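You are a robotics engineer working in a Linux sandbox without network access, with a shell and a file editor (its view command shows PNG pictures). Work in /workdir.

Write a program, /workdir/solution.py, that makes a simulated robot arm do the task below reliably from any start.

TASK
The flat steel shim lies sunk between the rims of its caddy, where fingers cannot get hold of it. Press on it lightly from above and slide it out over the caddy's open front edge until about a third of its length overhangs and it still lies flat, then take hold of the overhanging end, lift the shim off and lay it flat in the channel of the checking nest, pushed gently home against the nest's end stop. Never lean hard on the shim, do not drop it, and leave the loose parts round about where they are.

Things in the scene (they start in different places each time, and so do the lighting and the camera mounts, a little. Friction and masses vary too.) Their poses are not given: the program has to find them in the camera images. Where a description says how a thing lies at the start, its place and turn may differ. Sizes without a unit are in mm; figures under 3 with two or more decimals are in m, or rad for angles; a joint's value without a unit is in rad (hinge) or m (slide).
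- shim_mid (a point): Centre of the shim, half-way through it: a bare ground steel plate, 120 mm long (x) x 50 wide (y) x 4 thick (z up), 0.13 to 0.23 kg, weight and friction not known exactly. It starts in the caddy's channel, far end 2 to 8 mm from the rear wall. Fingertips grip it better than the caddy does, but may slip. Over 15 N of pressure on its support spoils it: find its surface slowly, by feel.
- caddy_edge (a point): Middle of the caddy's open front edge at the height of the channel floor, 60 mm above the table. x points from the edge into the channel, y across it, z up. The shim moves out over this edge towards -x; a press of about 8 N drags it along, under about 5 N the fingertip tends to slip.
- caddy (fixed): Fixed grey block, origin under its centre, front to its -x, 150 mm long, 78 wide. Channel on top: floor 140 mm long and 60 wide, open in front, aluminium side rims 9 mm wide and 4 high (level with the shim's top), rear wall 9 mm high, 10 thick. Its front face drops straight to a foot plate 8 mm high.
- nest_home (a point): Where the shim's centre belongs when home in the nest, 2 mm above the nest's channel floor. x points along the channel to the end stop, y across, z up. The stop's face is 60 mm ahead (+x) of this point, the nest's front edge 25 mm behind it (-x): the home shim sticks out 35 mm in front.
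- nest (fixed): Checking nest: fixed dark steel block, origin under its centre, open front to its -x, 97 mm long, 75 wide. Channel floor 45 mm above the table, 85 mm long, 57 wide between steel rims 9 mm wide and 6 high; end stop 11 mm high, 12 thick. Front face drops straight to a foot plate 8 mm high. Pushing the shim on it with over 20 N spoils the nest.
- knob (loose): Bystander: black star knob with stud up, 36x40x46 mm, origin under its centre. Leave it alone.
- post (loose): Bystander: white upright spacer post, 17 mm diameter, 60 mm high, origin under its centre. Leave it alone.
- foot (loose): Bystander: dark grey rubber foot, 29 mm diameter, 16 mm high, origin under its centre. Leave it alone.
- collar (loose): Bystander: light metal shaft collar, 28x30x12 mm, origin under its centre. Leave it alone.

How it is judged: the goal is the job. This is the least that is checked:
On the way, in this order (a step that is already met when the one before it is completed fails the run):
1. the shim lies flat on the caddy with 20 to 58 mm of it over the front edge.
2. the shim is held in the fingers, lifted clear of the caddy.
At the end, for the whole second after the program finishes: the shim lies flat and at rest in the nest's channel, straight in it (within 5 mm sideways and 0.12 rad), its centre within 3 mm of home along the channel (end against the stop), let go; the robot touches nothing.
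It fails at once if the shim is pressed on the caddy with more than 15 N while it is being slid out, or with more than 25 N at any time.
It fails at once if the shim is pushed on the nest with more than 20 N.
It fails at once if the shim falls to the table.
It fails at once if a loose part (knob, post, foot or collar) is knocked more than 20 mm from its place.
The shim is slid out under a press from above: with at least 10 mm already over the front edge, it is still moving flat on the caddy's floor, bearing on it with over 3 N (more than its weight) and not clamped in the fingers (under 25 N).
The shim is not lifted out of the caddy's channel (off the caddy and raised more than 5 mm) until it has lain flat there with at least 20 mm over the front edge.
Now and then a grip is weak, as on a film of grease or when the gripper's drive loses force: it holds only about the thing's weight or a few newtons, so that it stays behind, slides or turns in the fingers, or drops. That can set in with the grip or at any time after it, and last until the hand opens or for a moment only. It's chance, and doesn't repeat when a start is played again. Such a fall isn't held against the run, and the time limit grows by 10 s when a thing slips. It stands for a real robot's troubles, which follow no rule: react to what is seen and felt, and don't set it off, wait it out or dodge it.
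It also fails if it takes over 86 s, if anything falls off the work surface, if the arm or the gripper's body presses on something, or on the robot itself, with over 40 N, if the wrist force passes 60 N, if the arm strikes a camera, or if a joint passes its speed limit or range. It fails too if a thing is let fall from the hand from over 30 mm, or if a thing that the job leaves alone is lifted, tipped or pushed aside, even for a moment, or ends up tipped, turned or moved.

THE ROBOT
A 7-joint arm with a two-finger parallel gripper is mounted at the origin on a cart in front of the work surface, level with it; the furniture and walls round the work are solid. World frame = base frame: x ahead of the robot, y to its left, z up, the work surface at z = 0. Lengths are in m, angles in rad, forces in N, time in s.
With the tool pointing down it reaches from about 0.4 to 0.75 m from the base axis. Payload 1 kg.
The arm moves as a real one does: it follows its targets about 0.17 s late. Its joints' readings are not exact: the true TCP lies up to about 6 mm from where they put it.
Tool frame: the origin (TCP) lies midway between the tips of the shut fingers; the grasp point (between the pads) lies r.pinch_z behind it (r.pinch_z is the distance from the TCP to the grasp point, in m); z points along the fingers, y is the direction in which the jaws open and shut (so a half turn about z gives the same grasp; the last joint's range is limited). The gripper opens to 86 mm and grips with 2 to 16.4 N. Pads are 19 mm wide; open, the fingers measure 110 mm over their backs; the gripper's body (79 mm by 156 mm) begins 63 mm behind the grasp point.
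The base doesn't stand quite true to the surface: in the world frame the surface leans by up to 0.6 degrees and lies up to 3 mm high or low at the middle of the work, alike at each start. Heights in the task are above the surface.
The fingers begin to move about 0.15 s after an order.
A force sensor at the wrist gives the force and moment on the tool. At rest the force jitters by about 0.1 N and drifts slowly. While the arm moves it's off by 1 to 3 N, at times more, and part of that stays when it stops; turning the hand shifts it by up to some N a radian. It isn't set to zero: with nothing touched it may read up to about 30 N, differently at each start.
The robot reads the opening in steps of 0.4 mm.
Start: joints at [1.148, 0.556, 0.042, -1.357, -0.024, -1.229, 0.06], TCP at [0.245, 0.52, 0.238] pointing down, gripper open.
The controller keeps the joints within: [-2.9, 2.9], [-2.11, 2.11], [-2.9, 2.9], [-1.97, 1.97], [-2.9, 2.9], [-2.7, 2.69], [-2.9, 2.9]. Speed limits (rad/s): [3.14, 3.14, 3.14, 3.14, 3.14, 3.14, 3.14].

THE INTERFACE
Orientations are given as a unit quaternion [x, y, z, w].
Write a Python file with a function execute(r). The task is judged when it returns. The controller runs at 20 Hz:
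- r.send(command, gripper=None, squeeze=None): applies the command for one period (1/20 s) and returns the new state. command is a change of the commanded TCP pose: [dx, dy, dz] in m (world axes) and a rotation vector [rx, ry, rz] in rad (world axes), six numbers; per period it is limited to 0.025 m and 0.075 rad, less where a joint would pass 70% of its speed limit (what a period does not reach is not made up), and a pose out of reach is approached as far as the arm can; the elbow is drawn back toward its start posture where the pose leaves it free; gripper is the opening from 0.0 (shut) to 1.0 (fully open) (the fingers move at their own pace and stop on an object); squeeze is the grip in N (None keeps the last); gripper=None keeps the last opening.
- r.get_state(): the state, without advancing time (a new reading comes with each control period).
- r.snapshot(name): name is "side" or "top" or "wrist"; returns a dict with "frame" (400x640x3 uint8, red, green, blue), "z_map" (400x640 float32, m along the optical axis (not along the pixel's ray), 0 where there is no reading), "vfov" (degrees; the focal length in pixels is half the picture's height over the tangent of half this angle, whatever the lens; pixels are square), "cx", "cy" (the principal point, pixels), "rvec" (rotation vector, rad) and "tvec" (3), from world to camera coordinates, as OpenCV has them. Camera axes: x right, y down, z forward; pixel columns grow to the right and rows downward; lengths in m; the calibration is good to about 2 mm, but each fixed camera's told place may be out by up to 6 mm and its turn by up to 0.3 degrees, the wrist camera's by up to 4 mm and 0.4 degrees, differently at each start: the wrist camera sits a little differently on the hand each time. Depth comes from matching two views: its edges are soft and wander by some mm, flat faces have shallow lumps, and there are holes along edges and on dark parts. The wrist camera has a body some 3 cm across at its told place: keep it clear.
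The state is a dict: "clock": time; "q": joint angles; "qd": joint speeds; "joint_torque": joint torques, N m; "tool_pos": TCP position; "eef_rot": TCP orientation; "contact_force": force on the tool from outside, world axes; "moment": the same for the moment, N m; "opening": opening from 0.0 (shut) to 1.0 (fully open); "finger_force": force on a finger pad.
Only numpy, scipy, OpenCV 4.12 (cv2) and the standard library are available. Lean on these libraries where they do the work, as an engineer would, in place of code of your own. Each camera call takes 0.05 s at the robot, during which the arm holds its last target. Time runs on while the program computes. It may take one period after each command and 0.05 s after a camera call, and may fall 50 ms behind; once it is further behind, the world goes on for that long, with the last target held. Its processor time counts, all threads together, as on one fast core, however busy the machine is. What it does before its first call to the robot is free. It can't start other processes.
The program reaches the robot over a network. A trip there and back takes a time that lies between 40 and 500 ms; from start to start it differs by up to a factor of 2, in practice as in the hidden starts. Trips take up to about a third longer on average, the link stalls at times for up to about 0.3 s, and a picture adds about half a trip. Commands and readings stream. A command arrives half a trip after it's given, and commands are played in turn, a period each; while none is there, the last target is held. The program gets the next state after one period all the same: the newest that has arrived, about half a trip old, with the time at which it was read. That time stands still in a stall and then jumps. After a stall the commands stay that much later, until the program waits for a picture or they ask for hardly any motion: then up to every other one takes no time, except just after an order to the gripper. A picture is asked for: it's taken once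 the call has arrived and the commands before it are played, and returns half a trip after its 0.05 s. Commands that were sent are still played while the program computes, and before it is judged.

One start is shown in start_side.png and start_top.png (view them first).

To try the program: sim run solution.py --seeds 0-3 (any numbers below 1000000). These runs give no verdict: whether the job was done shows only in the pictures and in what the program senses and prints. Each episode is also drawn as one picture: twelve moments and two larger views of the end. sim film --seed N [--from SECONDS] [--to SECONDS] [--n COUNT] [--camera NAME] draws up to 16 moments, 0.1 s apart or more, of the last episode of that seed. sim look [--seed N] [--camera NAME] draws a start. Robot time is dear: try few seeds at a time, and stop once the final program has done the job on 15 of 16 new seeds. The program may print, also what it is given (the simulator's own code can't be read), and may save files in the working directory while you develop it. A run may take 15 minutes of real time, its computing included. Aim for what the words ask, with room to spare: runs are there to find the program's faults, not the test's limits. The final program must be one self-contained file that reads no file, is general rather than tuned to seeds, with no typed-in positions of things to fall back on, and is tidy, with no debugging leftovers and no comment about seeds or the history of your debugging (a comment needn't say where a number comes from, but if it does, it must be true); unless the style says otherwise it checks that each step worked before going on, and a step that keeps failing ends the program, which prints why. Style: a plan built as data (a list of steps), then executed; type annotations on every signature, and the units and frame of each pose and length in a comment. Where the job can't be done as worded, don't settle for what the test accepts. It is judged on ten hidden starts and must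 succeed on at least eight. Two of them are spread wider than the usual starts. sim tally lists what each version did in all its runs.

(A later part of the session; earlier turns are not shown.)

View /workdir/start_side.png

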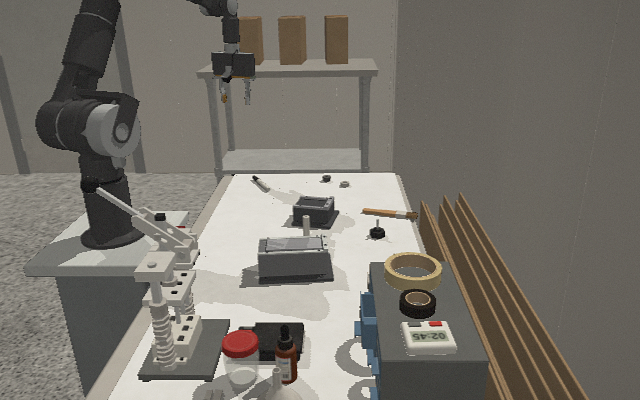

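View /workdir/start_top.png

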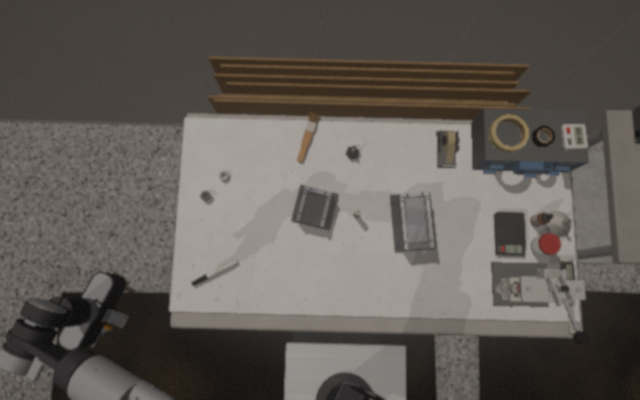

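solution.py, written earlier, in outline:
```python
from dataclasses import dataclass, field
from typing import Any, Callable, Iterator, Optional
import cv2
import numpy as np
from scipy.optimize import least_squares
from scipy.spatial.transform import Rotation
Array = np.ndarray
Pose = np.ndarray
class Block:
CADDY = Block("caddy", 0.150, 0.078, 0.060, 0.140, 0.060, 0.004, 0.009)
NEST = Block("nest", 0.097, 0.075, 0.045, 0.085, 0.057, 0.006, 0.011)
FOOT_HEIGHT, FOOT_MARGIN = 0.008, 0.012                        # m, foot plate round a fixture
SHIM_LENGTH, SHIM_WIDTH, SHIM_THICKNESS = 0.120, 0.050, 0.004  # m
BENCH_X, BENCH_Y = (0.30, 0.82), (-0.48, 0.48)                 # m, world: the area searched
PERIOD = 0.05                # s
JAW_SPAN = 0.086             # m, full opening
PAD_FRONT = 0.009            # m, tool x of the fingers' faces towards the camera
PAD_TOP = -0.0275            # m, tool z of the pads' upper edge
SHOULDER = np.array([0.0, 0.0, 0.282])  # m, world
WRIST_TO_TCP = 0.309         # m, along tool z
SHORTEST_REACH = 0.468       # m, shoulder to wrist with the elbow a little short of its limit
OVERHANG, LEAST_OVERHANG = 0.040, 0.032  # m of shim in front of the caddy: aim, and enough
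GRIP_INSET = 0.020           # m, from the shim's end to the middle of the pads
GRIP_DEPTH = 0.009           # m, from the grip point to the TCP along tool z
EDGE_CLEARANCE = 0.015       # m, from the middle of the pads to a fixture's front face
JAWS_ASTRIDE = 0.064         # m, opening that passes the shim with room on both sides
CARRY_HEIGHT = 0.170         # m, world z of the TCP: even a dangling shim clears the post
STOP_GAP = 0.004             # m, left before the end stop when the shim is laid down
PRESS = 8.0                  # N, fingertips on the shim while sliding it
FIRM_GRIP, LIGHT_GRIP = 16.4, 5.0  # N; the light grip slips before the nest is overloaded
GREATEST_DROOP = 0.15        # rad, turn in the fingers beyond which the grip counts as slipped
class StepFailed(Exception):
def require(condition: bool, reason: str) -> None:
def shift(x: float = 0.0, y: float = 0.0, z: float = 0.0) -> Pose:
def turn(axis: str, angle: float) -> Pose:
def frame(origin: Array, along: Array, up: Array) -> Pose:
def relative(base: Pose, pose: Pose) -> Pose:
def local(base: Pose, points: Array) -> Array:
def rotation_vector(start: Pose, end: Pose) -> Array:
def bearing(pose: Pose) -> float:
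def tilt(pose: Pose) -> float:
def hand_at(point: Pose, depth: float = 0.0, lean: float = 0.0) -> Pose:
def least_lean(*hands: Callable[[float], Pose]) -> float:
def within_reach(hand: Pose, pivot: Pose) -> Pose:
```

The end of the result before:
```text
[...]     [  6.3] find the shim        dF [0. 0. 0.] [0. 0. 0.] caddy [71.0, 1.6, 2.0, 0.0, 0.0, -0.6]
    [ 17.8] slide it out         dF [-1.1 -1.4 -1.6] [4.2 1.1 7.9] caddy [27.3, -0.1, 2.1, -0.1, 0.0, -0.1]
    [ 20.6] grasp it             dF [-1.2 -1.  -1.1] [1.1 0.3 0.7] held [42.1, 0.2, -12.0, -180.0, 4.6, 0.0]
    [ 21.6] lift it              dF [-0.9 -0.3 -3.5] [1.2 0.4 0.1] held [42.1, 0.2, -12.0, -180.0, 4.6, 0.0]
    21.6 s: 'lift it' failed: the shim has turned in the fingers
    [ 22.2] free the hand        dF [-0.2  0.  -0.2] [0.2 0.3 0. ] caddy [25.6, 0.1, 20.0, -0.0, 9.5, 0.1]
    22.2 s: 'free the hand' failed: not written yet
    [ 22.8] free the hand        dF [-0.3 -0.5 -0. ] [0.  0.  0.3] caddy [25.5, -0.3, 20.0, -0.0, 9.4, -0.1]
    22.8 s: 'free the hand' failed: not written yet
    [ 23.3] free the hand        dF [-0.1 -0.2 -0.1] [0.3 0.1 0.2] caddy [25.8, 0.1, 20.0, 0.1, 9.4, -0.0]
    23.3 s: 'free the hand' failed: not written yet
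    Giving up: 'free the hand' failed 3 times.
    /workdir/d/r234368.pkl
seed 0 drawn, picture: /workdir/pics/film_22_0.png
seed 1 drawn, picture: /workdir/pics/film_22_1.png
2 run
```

```bash
cd /workdir; cat > lg.py <<'E'
import pickle,sys,numpy as np
from solution import *
np.set_printoptions(linewidth=200,suppress=True)
o=pickle.load(open(sys.argv[1],'rb')); T=o['fix'][sys.argv[2]]; t0,t1,k=map(float,sys.argv[3:6])
L=[l for l in o['log'] if t0<=l[2]['clock']<=t1]; f0=L[0][2]['contact_force'];m0=L[0][2]['moment'];c=np.zeros(3)
for i,(t,cm,s) in enumerate(L):
    c+=np.array(cm[:3])@T[:3,:3]; Rt=Rotation.from_quat(s['eef_rot']).as_matrix()
    if i%k==0: print(t[:6],f"{s['clock']:.2f}",'cmd',(c*1e3).round(1),'pos',(local(T,s['tool_pos'])*1e3).round(1),'F',((s['contact_force']-f0)@T[:3,:3]).round(1),'M',((s['moment']-m0)@Rt).round(3),round(s['opening']*86,1),round(s['finger_force'],1),round(s['q'][3],2))
E
python3 lg.py d/r234435.pkl caddy 10 15.6 3; echo; python3 lg.py d/r234435.pkl nest 25.4 30.6 3;echo; python3 lg.py d/r234368.pkl caddy 8.5 17 4;echo; python3 lg.py d/r234368.pkl caddy 19.2 22 2; echo;  python3 lg.py d/r234435.pkl caddy 19 25.4 3
```

```text
slide  10.03 cmd [-0.7 -0.  -0.2] pos [120.7   0.4   8.1] F [0. 0. 0.] M [0. 0. 0.] 0.4 0.0 -1.51
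slide  10.18 cmd [-3.  -0.1 -0.7] pos [118.2   0.1   6.1] F [0.4 0.  0.7] M [0.003 0.021 0.003] 0.4 0.0 -1.52
slide  10.32 cmd [-5.2 -0.1 -1.2] pos [114.8   0.7   4. ] F [ 0.6 -0.2  0.8] M [ 0.014  0.022 -0.002] 0.4 0.0 -1.52
slide  10.47 cmd [-7.5 -0.1 -1.6] pos [114.2   0.9   3.9] F [1.6 0.3 3.2] M [ 0.048  0.285 -0.005] 0.4 1.4 -1.53
slide  10.62 cmd [-9.7 -0.2 -1.9] pos [110.5   1.    4. ] F [ 2.  -0.8  1.8] M [-0.052  0.206 -0.016] 0.4 0.6 -1.54
slide  10.78 cmd [-12.   -0.2  -2.4] pos [107.3   1.5   4. ] F [ 0.  -0.4  2.4] M [ 0.058  0.14  -0.004] 0.4 1.0 -1.55
slide  10.93 cmd [-14.2  -0.3  -2.8] pos [105.4   1.5   4. ] F [ 1.  -0.3  0.6] M [0.015 0.066 0.005] 0.4 0.0 -1.55
slide  11.07 cmd [-16.5  -0.3  -3.3] pos [103.7   1.3   4. ] F [ 0.4 -0.1  0.4] M [0.016 0.021 0.003] 0.4 0.0 -1.56
slide  11.22 cmd [-18.7  -0.4  -3.8] pos [102.2   1.4   4. ] F [ 0.5 -0.3  0.4] M [-0.019  0.061  0.006] 0.4 0.0 -1.57
slide  11.37 cmd [-21.   -0.4  -4.1] pos [100.9   1.5   4. ] F [ 1.7 -0.6  3.2] M [-0.068  0.328 -0.016] 0.4 1.4 -1.57
slide  11.53 cmd [-23.2  -0.4  -4.5] pos [99.3  1.5  4. ] F [ 3.1 -0.5  3.7] M [-0.053  0.452 -0.017] 0.4 1.6 -1.58
slide  11.68 cmd [-25.5  -0.5  -4.7] pos [97.5  1.5  4. ] F [ 3.5 -0.6  6.6] M [-0.047  0.575 -0.014] 0.4 2.9 -1.59
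slide  11.82 cmd [-27.7  -0.5  -4.8] pos [95.7  1.7  4. ] F [ 3.6 -0.5  7.4] M [-0.052  0.61  -0.004] 0.4 3.3 -1.59
slide  11.97 cmd [-30.   -0.6  -4.9] pos [93.6  1.8  4. ] F [ 4.1 -0.5  7.3] M [-0.044  0.64  -0.006] 0.4 3.4 -1.6
slide  12.12 cmd [-32.2  -0.6  -5. ] pos [91.5  1.9  4. ] F [ 4.2 -0.4  7.7] M [-0.056  0.651 -0.009] 0.4 3.6 -1.6
slide  12.28 cmd [-34.5  -0.7  -5.1] pos [89.4  2.1  4. ] F [ 3.6 -0.1  7.8] M [-0.058  0.655 -0.018] 0.4 3.7 -1.61
slide  12.42 cmd [-36.7  -0.7  -5.1] pos [87.3  2.3  4. ] F [ 3.3 -0.2  8.1] M [-0.064  0.671 -0.012] 0.4 3.8 -1.62
slide  12.57 cmd [-39.   -0.7  -5.2] pos [85.1  2.4  4. ] F [4.1 0.  8.4] M [-0.055  0.68  -0.007] 0.4 3.9 -1.62
slide  12.72 cmd [-41.2  -0.8  -5.2] pos [83.   2.6  4. ] F [ 4.  -0.5  8.3] M [-0.073  0.692 -0.014] 0.4 3.9 -1.63
slide  12.87 cmd [-43.5  -0.8  -5.2] pos [80.8  2.8  4. ] F [ 4.1 -0.5  8.7] M [-0.073  0.712 -0.011] 0.4 4.0 -1.64
slide  13.03 cmd [-45.7  -0.9  -5.2] pos [78.4  3.   4. ] F [ 4.6 -0.9  8.8] M [-0.08   0.717 -0.004] 0.4 4.1 -1.64
slide  13.18 cmd [-48.   -0.9  -5.2] pos [76.1  3.3  4. ] F [ 4.2 -0.4  9.1] M [-0.072  0.728 -0.009] 0.4 4.1 -1.65
slide  13.32 cmd [-50.2  -0.9  -5.2] pos [74.   3.5  4. ] F [ 4.4 -1.   9. ] M [-0.11   0.749 -0.017] 0.4 4.2 -1.65
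slide  13.47 cmd [-52.5  -1.   -5.2] pos [71.5  3.6  4. ] F [ 3.9 -0.9  9.4] M [-0.166  0.755 -0.01 ] 0.4 4.3 -1.66
slide  13.62 cmd [-54.7  -1.   -5.2] pos [69.3  3.8  4. ] F [ 4.3 -1.   9.2] M [-0.202  0.791 -0.016] 0.4 4.4 -1.67
slide  13.77 cmd [-57.   -1.1  -5.1] pos [67.   4.   4.1] F [ 4.5 -0.7  9.5] M [-0.134  0.776 -0.008] 0.4 4.3 -1.67
slide  13.92 cmd [-59.2  -1.1  -5.1] pos [64.7  4.2  4. ] F [ 4.1 -0.8  9.2] M [-0.111  0.754 -0.01 ] 0.4 4.3 -1.68
slide  14.07 cmd [-61.5  -1.2  -5.1] pos [62.2  4.3  4.1] F [ 4.3 -0.1  9.4] M [-0.089  0.754 -0.008] 0.4 4.3 -1.68
slide  14.22 cmd [-63.7  -1.2  -5.1] pos [59.9  4.4  4.1] F [ 4.2 -0.1  9.1] M [-0.071  0.743 -0.008] 0.4 4.2 -1.69
slide  14.37 cmd [-66.   -1.2  -5. ] pos [57.7  4.4  4.1] F [ 4.1 -0.3  9.1] M [-0.059  0.748 -0.017] 0.4 4.2 -1.69
slide  14.52 cmd [-68.2  -1.3  -5. ] pos [55.5  4.5  4.1] F [ 4.2 -0.2  9.2] M [-0.058  0.75  -0.01 ] 0.4 4.2 -1.7
slide  14.67 cmd [-70.5  -1.3  -5. ] pos [53.2  4.4  4.1] F [ 4.3 -0.4  9. ] M [-0.054  0.745 -0.003] 0.4 4.2 -1.71
slide  14.82 cmd [-72.7  -1.4  -5. ] pos [50.8  4.5  4.1] F [ 4.  -0.2  9. ] M [-0.042  0.742 -0.01 ] 0.4 4.2 -1.71
slide  14.97 cmd [-74.2  -1.4  -4. ] pos [48.7  4.4  4.1] F [ 4.1 -0.3  9.1] M [-0.051  0.731 -0.011] 0.4 4.2 -1.72
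slide  15.12 cmd [-74.1  -1.2   7.2] pos [45.8  4.4  4.2] F [ 3.3 -0.1  7.2] M [-0.031  0.622 -0.013] 0.4 3.3 -1.72
slide  15.28 cmd [-74.1  -1.1  15. ] pos [37.5  2.4  5.9] F [-0.8 -0.3 -0.6] M [-0.007 -0.069  0.009] 0.4 0.0 -1.73
slide  15.43 cmd [-74.1  -1.1  16.5] pos [38.4 -1.2 15.7] F [ 0.4 -0.7  0.8] M [-0.035 -0.009  0.005] 0.4 0.0 -1.73
slide  15.57 cmd [-74.1  -1.1  19.4] pos [40.4  0.3 20.4] F [ 0.5 -0.3  0.5] M [0.02  0.017 0.005] 6.5 0.0 -1.72

lay it 25.45 cmd [-0.   0.  -0.6] pos [-17.9  -0.3  11.2] F [0. 0. 0.] M [0. 0. 0.] 49.8 16.4 -1.51
lay it 25.59 cmd [-0.1  0.1 -5.4] pos [-17.7  -0.4  10.8] F [ 0.1 -0.2  0.2] M [ 0.007 -0.011 -0.003] 49.8 16.4 -1.51
lay it 25.74 cmd [-0.1  0.1 -6. ] pos [-18.2  -0.2   7.2] F [-0.3  0.3  0.5] M [ 0.015 -0.01  -0.005] 49.8 16.4 -1.52
lay it 25.90 cmd [-0.1  0.1 -6. ] pos [-18.3  -0.1   5.1] F [-0.1  0.1  0.1] M [ 0.009 -0.001 -0.002] 49.8 16.4 -1.52
lay it 26.04 cmd [-0.1  0.1 -6. ] pos [-18.3  -0.2   5. ] F [-0.2 -0.1  0.4] M [ 0.001 -0.006  0.002] 49.8 16.4 -1.52
lay it 26.19 cmd [-0.1  0.1 -6. ] pos [-18.3  -0.1   5. ] F [-0.3  0.1  0.1] M [ 0.008 -0.006 -0.001] 49.8 16.4 -1.52
lay it 26.34 cmd [-0.1  0.1 -6.6] pos [-18.4  -0.1   4.9] F [-0.1 -0.2  0.2] M [ 0.006 -0.002 -0.007] 49.8 16.4 -1.52
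lay it 26.50 cmd [-0.1  0.1 -7.2] pos [-18.3  -0.1   4.4] F [-0.2 -0.   0.3] M [-0.002 -0.001  0.007] 49.8 16.4 -1.52
lay it 26.65 cmd [-0.1  0.1 -7.8] pos [-18.3  -0.1   3.9] F [-0.2 -0.1  0.1] M [ 0.002 -0.017  0.003] 49.8 16.4 -1.52
lay it 26.80 cmd [-0.1  0.1 -8.4] pos [-18.3  -0.2   3.3] F [-0.3 -0.3  0.1] M [-0.008 -0.002 -0.01 ] 49.8 16.4 -1.52
lay it 26.92 cmd [-0.1  0.1 -9. ] pos [-18.2  -0.2   2.9] F [-0.2 -0.1  0. ] M [-0.005 -0.007 -0.009] 49.8 16.4 -1.52
lay it 26.92 cmd [-0.1  0.1 -9.6] pos [-18.2  -0.2   2.9] F [-0.2 -0.1  0. ] M [-0.005 -0.007 -0.009] 49.8 16.4 -1.52
lay it 27.25 cmd [ -0.1   0.1 -10.2] pos [-18.1  -0.2   2. ] F [ 0.1 -0.2 -0.1] M [-0.    -0.002  0.006] 49.8 16.4 -1.52
lay it 27.39 cmd [ -0.1   0.1 -10.8] pos [-18.1  -0.2   1.7] F [-0.   0.1 -0.2] M [ 0.009 -0.001  0.004] 49.8 16.4 -1.52
lay it 27.54 cmd [ -0.1   0.1 -11.4] pos [-18.   -0.2   1.2] F [0.2 0.  0.1] M [-0.001 -0.    -0.004] 49.8 16.4 -1.52
lay it 27.69 cmd [ -0.1   0.1 -12. ] pos [-17.9  -0.2   0.6] F [ 0.   0.1 -0.1] M [ 0.006 -0.005  0.004] 49.8 16.4 -1.52
lay it 27.85 cmd [ -0.1   0.1 -12.6] pos [-17.8  -0.3  -0. ] F [-0.4  0.1  0.1] M [ 0.019 -0.005 -0.002] 49.8 16.4 -1.52
lay it 28.00 cmd [ -0.1   0.1 -13.2] pos [-17.8  -0.3  -0.6] F [-0.2  0.1  0.2] M [ 0.009 -0.017 -0.004] 49.8 16.4 -1.52
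lay it 28.15 cmd [ -0.1   0.1 -13.8] pos [-17.7  -0.3  -1.1] F [ 0.   0.1 -0.2] M [ 0.001 -0.01   0.006] 49.8 16.4 -1.52
lay it 28.29 cmd [ -0.1   0.1 -14.4] pos [-17.6  -0.3  -1.6] F [-0.3  0.3  0.2] M [ 0.013 -0.01  -0.005] 49.8 16.4 -1.52
lay it 28.42 cmd [ -0.1   0.1 -15. ] pos [-18.2  -0.2  -2.4] F [-0.4  0.2  0.4] M [ 0.01  -0.01   0.006] 49.8 16.4 -1.52
lay it 28.42 cmd [ -0.1   0.1 -15.6] pos [-18.2  -0.2  -2.4] F [-0.4  0.2  0.4] M [ 0.01  -0.01   0.006] 49.8 16.4 -1.52
lay it 28.75 cmd [ -0.1   0.1 -16.2] pos [-18.   -0.2  -3.7] F [-0.   0.1  0.1] M [0.007 0.004 0.007] 49.8 16.4 -1.52
lay it 28.90 cmd [ -0.1   0.1 -16.8] pos [-17.9  -0.3  -4.1] F [0.  0.  0.2] M [ 0.012 -0.001  0.006] 49.8 16.4 -1.52
lay it 29.05 cmd [ -0.1   0.1 -17.4] pos [-18.2  -0.2  -4.8] F [-0.1  0.3  0.2] M [ 0.002 -0.003 -0.001] 49.8 16.4 -1.52
lay it 29.20 cmd [ -0.1   0.1 -18. ] pos [-18.2  -0.2  -5.4] F [ 0.  -0.3  0.2] M [-0.006 -0.003 -0.005] 49.8 16.4 -1.52
lay it 29.35 cmd [ -0.1   0.1 -18.6] pos [-18.2  -0.2  -6. ] F [0.  0.1 0.4] M [-0.004 -0.009  0.003] 49.8 16.4 -1.52
lay it 29.50 cmd [ -0.1   0.1 -19.2] pos [-18.1  -0.2  -6.6] F [-0.1  0.3  0.1] M [ 0.002 -0.005  0.006] 49.8 16.4 -1.52
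lay it 29.64 cmd [ -0.1   0.1 -19.8] pos [-18.   -0.3  -7.1] F [-0.1  0.1  0. ] M [ 0.009 -0.014  0.002] 49.8 16.4 -1.52
lay it 29.79 cmd [ -0.1   0.1 -20.4] pos [-18.   -0.3  -7.2] F [-0.9  0.7  2.2] M [ 0.083 -0.102 -0.001] 49.8 16.4 -1.52
lay it 29.94 cmd [ -0.1   0.1 -20.6] pos [-18.   -0.3  -7.4] F [-1.5  1.1  5. ] M [ 0.169 -0.174 -0.011] 49.8 16.4 -1.52
lay it 30.10 cmd [ -0.1   0.1 -20.6] pos [-18.   -0.3  -7.6] F [-2.5  1.4  8.7] M [ 0.273 -0.294 -0.014] 49.8 16.4 -1.52
lay it 30.53 cmd [ -0.1   0.1 -20.6] pos [-18.   -0.3  -7.9] F [-2.7  1.6  9.9] M [ 0.321 -0.335 -0.029] 49.8 16.4 -1.52

slide  8.53 cmd [0. 0. 0.] pos [118.8   2.7  15.3] F [0. 0. 0.] M [0. 0. 0.] 0.4 0.0 -1.17
slide  8.72 cmd [0. 0. 0.] pos [118.3   2.7  14.9] F [ 0.1 -0.1 -0.1] M [-0.009  0.003  0.008] 0.4 0.0 -1.18
slide  8.93 cmd [ 0.6 -0.9  1.9] pos [118.9   2.4  16.7] F [-0.2  0.   0.2] M [-0.003  0.005  0.003] 0.4 0.0 -1.18
slide  9.12 cmd [ 0.7 -0.9  2.1] pos [119.4   1.7  18.4] F [-0.1 -0.1  0.3] M [-0.003  0.002  0.003] 0.4 0.0 -1.18
slide  9.32 cmd [ 0.7 -0.9  2.1] pos [119.8   1.4  19.1] F [ 0.  -0.1  0.2] M [-0.005  0.002  0.005] 0.4 0.0 -1.18
slide  9.53 cmd [ 0.7 -0.9  2.1] pos [119.7   1.5  19. ] F [ 0.1 -0.2  0.1] M [-0.005  0.008  0.004] 0.4 0.0 -1.18
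slide  9.72 cmd [-2.3 -1.  -2.9] pos [119.8   1.4  19. ] F [ 0.4 -0.3  0.3] M [-0.015  0.009  0.004] 0.4 0.0 -1.18
slide  9.93 cmd [-5.3 -1.  -7.9] pos [117.4   1.5  15. ] F [-0.1 -0.   0. ] M [-0.004 -0.003  0.001] 0.4 0.0 -1.19
slide  10.12 cmd [-8.3 -1.1 -8.4] pos [114.4   1.8  10.4] F [ 0.5 -0.3  0.6] M [-0.008  0.013  0.005] 0.4 0.0 -1.21
slide  10.32 cmd [-11.3  -1.1  -9. ] pos [111.4   2.    8.1] F [ 0.4 -0.5  0.3] M [-0.002  0.     0.006] 0.4 0.0 -1.22
slide  10.53 cmd [-14.3  -1.2  -9.6] pos [108.7   2.    7.9] F [ 0.5 -0.2 -0. ] M [-0.009  0.012 -0.003] 0.4 0.0 -1.23
slide  10.72 cmd [-17.3  -1.2 -10.3] pos [106.    2.1   7.4] F [ 0.3 -0.3 -0.1] M [-0.005  0.008  0.004] 0.4 0.0 -1.24
slide  10.93 cmd [-20.3  -1.3 -10.9] pos [102.5   1.1   6.9] F [ 0.6 -0.3  0.1] M [-0.009  0.001  0.005] 0.4 0.0 -1.25
slide  11.12 cmd [-23.3  -1.4 -11.6] pos [99.4  1.2  6.2] F [ 0.6 -0.  -0.1] M [ 0.003 -0.001  0.004] 0.4 0.0 -1.27
slide  11.33 cmd [-26.3  -1.4 -12.2] pos [96.2  1.   5.6] F [0.4 0.1 0.2] M [-0.004  0.006  0.004] 0.4 0.0 -1.28
slide  11.53 cmd [-29.3  -1.5 -12.9] pos [93.3  1.   5. ] F [ 0.4 -0.5 -0. ] M [-0.007 -0.     0.002] 0.4 0.0 -1.29
slide  11.73 cmd [-32.3  -1.5 -13.5] pos [90.5  0.8  4.5] F [ 0.6 -0.4  0.1] M [-0.007  0.022  0.004] 0.4 0.0 -1.3
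slide  11.93 cmd [-35.3  -1.6 -14. ] pos [88.2  0.7  4.4] F [0.6 0.  4.4] M [0.058 0.29  0.015] 0.4 2.4 -1.31
slide  12.13 cmd [-38.3  -1.6 -14.4] pos [86.   0.6  4.4] F [2.4 0.4 5.2] M [0.126 0.409 0.029] 0.4 3.0 -1.32
slide  12.32 cmd [-41.3  -1.7 -14.7] pos [83.9  0.4  4.4] F [ 3.4 -0.2  4.7] M [0.053 0.491 0.012] 0.4 2.0 -1.33
slide  12.53 cmd [-44.3  -1.7 -14.9] pos [81.1  0.1  4.4] F [3.1 0.2 6.7] M [0.062 0.563 0.019] 0.4 3.1 -1.34
slide  12.72 cmd [-47.3  -1.8 -15. ] pos [78.4 -0.1  4.4] F [3.  0.  6.9] M [0.048 0.575 0.012] 0.4 3.2 -1.35
slide  12.93 cmd [-50.3  -1.8 -15.1] pos [75.5 -0.3  4.4] F [ 3.7 -0.1  6.9] M [0.042 0.589 0.01 ] 0.4 3.3 -1.36
slide  13.12 cmd [-53.3  -1.9 -15.2] pos [72.6 -0.4  4.4] F [3.7 0.2 7.1] M [0.037 0.588 0.014] 0.4 3.3 -1.37
slide  13.32 cmd [-56.3  -1.9 -15.3] pos [69.8 -0.6  4.4] F [3.8 0.2 6.8] M [0.038 0.597 0.014] 0.4 3.4 -1.38
slide  13.53 cmd [-59.3  -2.  -15.3] pos [66.9 -0.7  4.4] F [3.7 0.  6.8] M [0.04  0.609 0.012] 0.4 3.5 -1.39
slide  13.72 cmd [-62.3  -2.  -15.4] pos [64.  -0.7  4.4] F [3.7 0.1 6.9] M [0.039 0.608 0.008] 0.4 3.5 -1.4
slide  13.93 cmd [-65.3  -2.1 -15.5] pos [61.1 -0.9  4.4] F [3.7 0.3 7. ] M [0.038 0.611 0.017] 0.4 3.6 -1.41
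slide  14.12 cmd [-68.3  -2.1 -15.6] pos [58.3 -0.9  4.4] F [3.9 0.1 7.4] M [0.04  0.63  0.016] 0.4 3.7 -1.42
slide  14.32 cmd [-71.3  -2.2 -15.6] pos [55.4 -1.1  4.4] F [3.6 0.2 7.7] M [0.045 0.63  0.015] 0.4 3.7 -1.43
slide  14.53 cmd [-74.3  -2.2 -15.7] pos [52.3 -1.2  4.5] F [3.6 0.2 7.4] M [0.038 0.644 0.011] 0.4 3.8 -1.43
slide  14.72 cmd [-77.3  -2.3 -15.7] pos [49.5 -1.3  4.5] F [3.8 0.  7.7] M [0.039 0.645 0.01 ] 0.4 3.8 -1.44
slide  14.93 cmd [-80.3  -2.3 -15.8] pos [46.5 -1.3  4.5] F [3.6 0.2 7.8] M [0.035 0.655 0.013] 0.4 3.8 -1.45
slide  15.12 cmd [-81.7  -2.3 -12. ] pos [43.6 -1.4  4.5] F [ 3.6 -0.3  8. ] M [0.032 0.663 0.022] 0.4 3.9 -1.46
slide  15.32 cmd [-81.6  -2.3   3.2] pos [36.7 -0.1  4.6] F [ 0.2 -0.4 -1. ] M [ 0.    -0.017  0.005] 0.4 0.0 -1.47
slide  15.53 cmd [-81.6  -2.3   7. ] pos [33.5  1.3 15.4] F [-0.4  0.5  0.2] M [ 0.015 -0.02  -0.   ] 0.4 0.0 -1.47
slide  15.72 cmd [-82.4  -2.4  12.9] pos [35.5  0.2 21.8] F [ 0.1 -0.1 -0.4] M [-0.007  0.003  0.008] 15.9 0.0 -1.46
slide  15.93 cmd [-100.6   -3.2   28.6] pos [36.3 -0.6 28.2] F [ 0.4 -0.1 -0.2] M [-0.02   0.014  0.   ] 52.0 0.0 -1.46
slide  16.12 cmd [-129.6   -3.3   53.7] pos [28.5 -0.2 40.7] F [ 0.1 -0.4 -1. ] M [0.007 0.032 0.011] 63.9 0.0 -1.48
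slide  16.32 cmd [-147.5   -2.7   69.4] pos [ 0.9 -2.1 63.6] F [0.7 0.2 0.3] M [-0.012 -0.007  0.011] 63.9 0.0 -1.53
slide  16.52 cmd [-148.3   -2.7   70.1] pos [-21.4  -2.   83.5] F [-0.6 -0.2 -0.1] M [-0.006 -0.038  0.004] 63.9 0.0 -1.58
slide  16.73 cmd [-148.3   -2.7   70.1] pos [-27.9  -0.3  86.8] F [0.1 0.2 0.2] M [-0.007 -0.005  0.01 ] 63.9 0.0 -1.59
slide  16.93 cmd [-148.3   -2.7   70.1] pos [-29.1  -0.3  86.7] F [ 0.2 -0.2  0.1] M [-0.004  0.001  0.004] 63.9 0.0 -1.59

grasp  19.23 cmd [-0.  -0.  -2.2] pos [-15.1  -0.6  17.2] F [0. 0. 0.] M [0. 0. 0.] 63.9 0.0 -1.54
grasp  19.33 cmd [-0.1 -0.  -6.7] pos [-14.3  -1.   14.8] F [-0.3  0.3  0.1] M [ 0.004 -0.006  0.005] 63.9 0.0 -1.54
grasp  19.43 cmd [ -0.1  -0.  -11.1] pos [-13.3  -1.6  11.6] F [-0.2  0.4  0. ] M [-0.002 -0.003  0.005] 63.9 0.0 -1.54
grasp  19.53 cmd [ -0.1  -0.  -14.8] pos [-13.7  -1.4   7.1] F [-0.3 -0.1 -0.2] M [ 0.005 -0.002  0.   ] 63.9 0.0 -1.54
grasp  19.63 cmd [ -0.1  -0.  -17.2] pos [-14.8  -0.7   2.1] F [-0.6  0.4 -0.1] M [0.009 0.001 0.003] 63.9 0.0 -1.55
grasp  19.73 cmd [ -0.1  -0.  -18.1] pos [-15.2  -0.4  -1.8] F [-0.6  0.3 -0.1] M [ 0.007 -0.001  0.007] 63.9 0.0 -1.55
grasp  19.83 cmd [ -0.1  -0.  -18.1] pos [-15.6  -0.2  -4.6] F [-0.1  0.2 -0.3] M [ 0.003 -0.003  0.004] 63.9 0.0 -1.55
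grasp  19.93 cmd [ -0.1  -0.  -18.1] pos [-15.7  -0.2  -5.9] F [-0.4  0.2 -0.2] M [ 0.002 -0.003  0.01 ] 63.9 0.0 -1.55
grasp  20.03 cmd [ -0.1  -0.  -18.1] pos [-15.4   0.1  -6.2] F [-0.3  0.4 -0. ] M [0.    0.005 0.009] 63.9 0.0 -1.56
grasp  20.14 cmd [ -0.1  -0.  -18.1] pos [-15.5   0.   -6.4] F [-0.4  0.4 -0.1] M [ 0.004 -0.004  0.01 ] 63.9 0.0 -1.56
grasp  20.23 cmd [ -0.1  -0.  -18.1] pos [-15.5   0.1  -6.4] F [-0.2  0.6 -0.2] M [0.008 0.    0.006] 63.9 0.0 -1.56
grasp  20.33 cmd [ -0.1  -0.  -18.1] pos [-15.6   0.1  -6.5] F [-0.3  0.4 -0.3] M [ 0.004 -0.006 -0.002] 62.8 0.0 -1.56
grasp  20.43 cmd [ -0.1  -0.  -18.1] pos [-15.7   0.1  -6.5] F [-0.2  0.6  0. ] M [ 0.031 -0.019  0.003] 49.8 16.4 -1.56
grasp  20.53 cmd [ -0.1  -0.  -18.1] pos [-15.7   0.1  -6.5] F [-0.3  0.5 -0.1] M [ 0.038 -0.008 -0.009] 49.8 16.4 -1.56
grasp  20.63 cmd [ -0.1  -0.  -18.1] pos [-15.7   0.1  -6.5] F [-0.2  0.4  0.1] M [ 0.018 -0.011 -0.001] 49.8 16.4 -1.56
lift i 20.73 cmd [ -0.1  -0.  -16.6] pos [-15.7   0.1  -6.5] F [-0.3  0.3  0.2] M [ 0.011 -0.026  0.002] 49.8 16.4 -1.56
lift i 20.83 cmd [ -0.1  -0.  -12.7] pos [-15.7   0.1  -6.5] F [-0.4  0.2  0.1] M [ 0.011 -0.025 -0.006] 49.8 16.4 -1.56
lift i 20.93 cmd [-0.1 -0.  -7.1] pos [-15.7   0.1  -6.5] F [-0.   0.  -0.4] M [-0.018  0.032 -0.006] 49.8 16.4 -1.56
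lift i 21.04 cmd [-0.  -0.  -1.1] pos [-17.8   1.5  -6.2] F [ 0.   0.1 -1.5] M [-0.065  0.126  0.026] 49.8 16.4 -1.56
lift i 21.14 cmd [0.  0.  3.8] pos [-19.9   2.5  -1.8] F [-0.4  0.6 -3.3] M [-0.001 -0.062  0.007] 49.8 16.4 -1.56
lift i 21.23 cmd [0.1 0.  6.6] pos [-19.1   2.1   4.8] F [-1.1  0.7 -3. ] M [ 0.012 -0.063 -0.002] 49.8 16.4 -1.55
lift i 21.33 cmd [0.1 0.  6.9] pos [-17.1   0.8  11.8] F [ 0.   0.6 -2.1] M [-0.012 -0.047  0.003] 49.8 16.4 -1.55
lift i 21.44 cmd [0.1 0.  6.9] pos [-16.3   0.4  16.1] F [-0.3  0.2 -2.1] M [-0.006 -0.052 -0.003] 49.8 16.4 -1.54
free t 21.70 cmd [0.1 0.  6.9] pos [-16.    0.2  18. ] F [-0.3  0.5 -2.2] M [-0.002 -0.058  0.002] 49.8 16.4 -1.54
free t 21.79 cmd [0.1 0.  6.9] pos [-15.9   0.2  18.2] F [-0.   0.7 -2.4] M [-0.007 -0.052  0.004] 49.8 16.4 -1.54
free t 21.89 cmd [0.1 0.  6.9] pos [-15.8   0.1  18.3] F [-0.3  0.5 -2.4] M [-0.001 -0.057  0.002] 49.8 16.4 -1.54
free t 21.99 cmd [0.1 0.  6.9] pos [-15.8   0.1  18.4] F [-0.3  0.6 -2.3] M [ 0.006 -0.051  0.005] 49.8 16.4 -1.54

grasp  19.02 cmd [-0.  -0.  -0.2] pos [-17.5   5.   -3.2] F [0. 0. 0.] M [0. 0. 0.] 63.9 0.0 -1.86
grasp  19.18 cmd [-0.  -0.  -0.2] pos [-17.5   4.9  -6.1] F [-0.2  0.5  0.2] M [ 0.005 -0.002 -0.   ] 63.9 0.0 -1.86
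grasp  19.33 cmd [-0.  -0.  -0.2] pos [-17.4   5.2  -6.7] F [-0.2  0.4 -0.1] M [-0.    -0.006 -0.007] 63.9 0.0 -1.86
grasp  19.48 cmd [-0.  -0.  -0.2] pos [-17.4   5.2  -6.8] F [-0.2  0.5 -0. ] M [ 0.002 -0.006 -0.002] 63.9 0.0 -1.86
grasp  19.63 cmd [-0.  -0.  -0.2] pos [-17.5   5.2  -6.9] F [0.  0.7 0.3] M [ 0.004  0.004 -0.001] 58.8 0.0 -1.86
grasp  19.78 cmd [-0.  -0.  -0.2] pos [-17.6   4.7  -7. ] F [ 0.2 -0.7  2.2] M [-0.173  0.013  0.015] 49.8 16.4 -1.86
grasp  19.93 cmd [-0.  -0.  -0.2] pos [-17.6   4.7  -7. ] F [ 0.1 -0.5  0.9] M [-0.123  0.015 -0.005] 49.8 16.4 -1.86
lift i 20.08 cmd [0.  0.  2.9] pos [-17.6   4.7  -7. ] F [ 0.2 -0.6  0.9] M [-0.161  0.064  0.008] 49.8 16.4 -1.86
lift i 20.23 cmd [ 0.1  0.2 10.8] pos [-17.8   4.7  -7. ] F [ 0.8  0.1 -0.2] M [0.024 0.164 0.019] 49.8 16.4 -1.86
lift i 20.38 cmd [ 0.1  0.3 19.4] pos [-22.1   2.2  -3.2] F [-0.4 -0.2 -2.5] M [-0.046 -0.142  0.014] 49.8 16.4 -1.86
lift i 20.53 cmd [ 0.2  0.4 24.4] pos [-19.    4.7   7.9] F [ 0.2  0.2 -1.4] M [ 0.008 -0.047  0.003] 49.8 16.4 -1.85
lift i 20.68 cmd [ 0.2  0.4 24.8] pos [-18.3   5.3  14.9] F [ 0.3  0.5 -2.1] M [-0.007 -0.066 -0.004] 49.8 16.4 -1.85
carry  20.94 cmd [ 0.2  0.4 25.9] pos [-17.7   5.3  17.6] F [-0.2  0.1 -1.9] M [-0.008 -0.08  -0.   ] 49.8 16.4 -1.84
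carry  21.09 cmd [ 0.3  0.6 41.4] pos [-17.8   5.   18.6] F [ 0.3  0.4 -2.4] M [-0.003 -0.079  0.   ] 49.8 16.4 -1.84
carry  21.25 cmd [ 0.5  1.  68.9] pos [-17.9   4.9  30.2] F [ 0.9  0.5 -2.3] M [-0.005 -0.075 -0.001] 49.8 16.4 -1.83
carry  21.39 cmd [ 0.7  1.4 96.4] pos [-17.1   5.7  52.6] F [-0.6  0.7 -2.5] M [-0.005 -0.076  0.004] 49.8 16.4 -1.81
carry  21.54 cmd [  0.8   1.6 111.9] pos [-16.5   6.5  79.8] F [-1.   0.4 -1. ] M [-0.001 -0.069 -0.002] 49.8 16.4 -1.79
carry  21.82 cmd [  1.4   1.3 113.1] pos [-16.5   6.6 104.8] F [ 0.4  0.9 -1.6] M [ 0.011 -0.075 -0.003] 49.8 16.4 -1.76
carry  21.96 cmd [ 10.2  -2.9 113. ] pos [-16.8   6.2 105.6] F [ 0.   0.7 -1.8] M [-0.009 -0.095  0.006] 49.8 16.4 -1.76
carry  22.12 cmd [ 28.6 -12.6 113. ] pos [-10.1   3.6 108. ] F [-0.1  0.6 -2. ] M [ 0.035 -0.133  0.004] 49.8 16.4 -1.75
carry  22.27 cmd [ 55.  -28.5 113.1] pos [  7.   -5.3 110.2] F [-0.5  1.  -1. ] M [ 0.032 -0.116 -0.003] 49.8 16.4 -1.73
carry  22.42 cmd [ 86.7 -50.9 113.2] pos [ 30.4 -19.1 110.1] F [-1.1  0.7 -2.2] M [ 0.023 -0.098  0.009] 49.8 16.4 -1.7
carry  22.57 cmd [120.7 -79.5 113.3] pos [ 60.1 -39.2 110. ] F [-1.   1.  -0.8] M [ 0.027 -0.088  0.006] 49.8 16.4 -1.67
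carry  22.72 cmd [ 153.6 -112.7  113.6] pos [ 93.2 -65.8 110.1] F [-0.3  0.6 -1.5] M [ 0.014 -0.058  0.015] 49.8 16.4 -1.63
carry  22.86 cmd [ 182.6 -147.7  113.8] pos [124.4 -95.8 110.1] F [ 1.   2.1 -2.5] M [ 0.011 -0.042  0.02 ] 49.8 16.4 -1.58
carry  23.01 cmd [ 205.9 -180.9  114.1] pos [ 154.7 -130.4  110.2] F [-1.8  1.4 -2. ] M [-0.006 -0.034  0.019] 49.8 16.4 -1.54
carry  23.17 cmd [ 222.4 -208.1  114.4] pos [ 181.1 -166.6  110.3] F [-1.4  0.9 -1.7] M [-0.025 -0.017  0.035] 49.8 16.4 -1.5
carry  23.32 cmd [ 232.2 -226.1  114.6] pos [ 199.5 -196.3  110.4] F [-0.   0.5 -2. ] M [-0.049 -0.013  0.047] 49.8 16.4 -1.46
carry  23.47 cmd [ 235.4 -232.3  114.7] pos [ 211.3 -217.9  110.5] F [ 0.1 -0.5 -1.8] M [-0.061 -0.019  0.044] 49.8 16.4 -1.44
carry  23.73 cmd [ 235.4 -232.4  111.7] pos [ 217.2 -226.4  108.8] F [-0.4  0.7 -1.6] M [-0.009 -0.029  0.043] 49.8 16.4 -1.42
carry  23.88 cmd [ 235.3 -232.6   96.8] pos [ 217.5 -226.8  107. ] F [-0.9  0.5 -1.1] M [-0.01  -0.093  0.048] 49.8 16.4 -1.42
carry  24.02 cmd [ 235.1 -233.    73. ] pos [ 221.5 -225.6   98.4] F [-0.6  1.5 -1.2] M [-0.019  0.007  0.042] 49.8 16.4 -1.43
carry  24.06 cmd [ 234.9 -233.4   45.8] pos [ 220.9 -225.7   94.3] F [-0.8  1.1 -1.8] M [-0.02  -0.031  0.041] 49.8 16.4 -1.43
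carry  24.33 cmd [ 234.7 -233.8   22. ] pos [ 217.1 -228.2   59.3] F [-0.7  0.2 -2. ] M [-0.029 -0.069  0.046] 49.8 16.4 -1.47
carry  24.48 cmd [ 234.6 -234.     7.1] pos [ 220.9 -229.5   54.7] F [-0.2  0.3  0.1] M [-0.06   0.034  0.053] 49.8 16.4 -1.47
carry  24.62 cmd [ 234.6 -234.1    4.1] pos [ 217.5 -229.1   30.9] F [-0.3  1.1 -1.5] M [-0.003 -0.056  0.048] 49.8 16.4 -1.49
carry  24.78 cmd [ 234.6 -234.1    4.1] pos [ 217.1 -229.3    9.8] F [-1.   0.6 -1.8] M [-0.017 -0.015  0.047] 49.8 16.4 -1.51
carry  24.93 cmd [ 234.6 -234.1    4.1] pos [ 216.8 -229.2   -0.2] F [-0.6  1.1 -2.2] M [-0.015 -0.033  0.054] 49.8 16.4 -1.51
carry  25.08 cmd [ 234.6 -234.1    4.1] pos [ 217.7 -229.    -1.6] F [-0.2  0.8 -2. ] M [-0.023 -0.02   0.047] 49.8 16.4 -1.51
carry  25.23 cmd [ 234.6 -234.1    4.1] pos [ 217.5 -228.9   -2. ] F [-0.   0.5 -1.7] M [-0.03  -0.026  0.05 ] 49.8 16.4 -1.51
```

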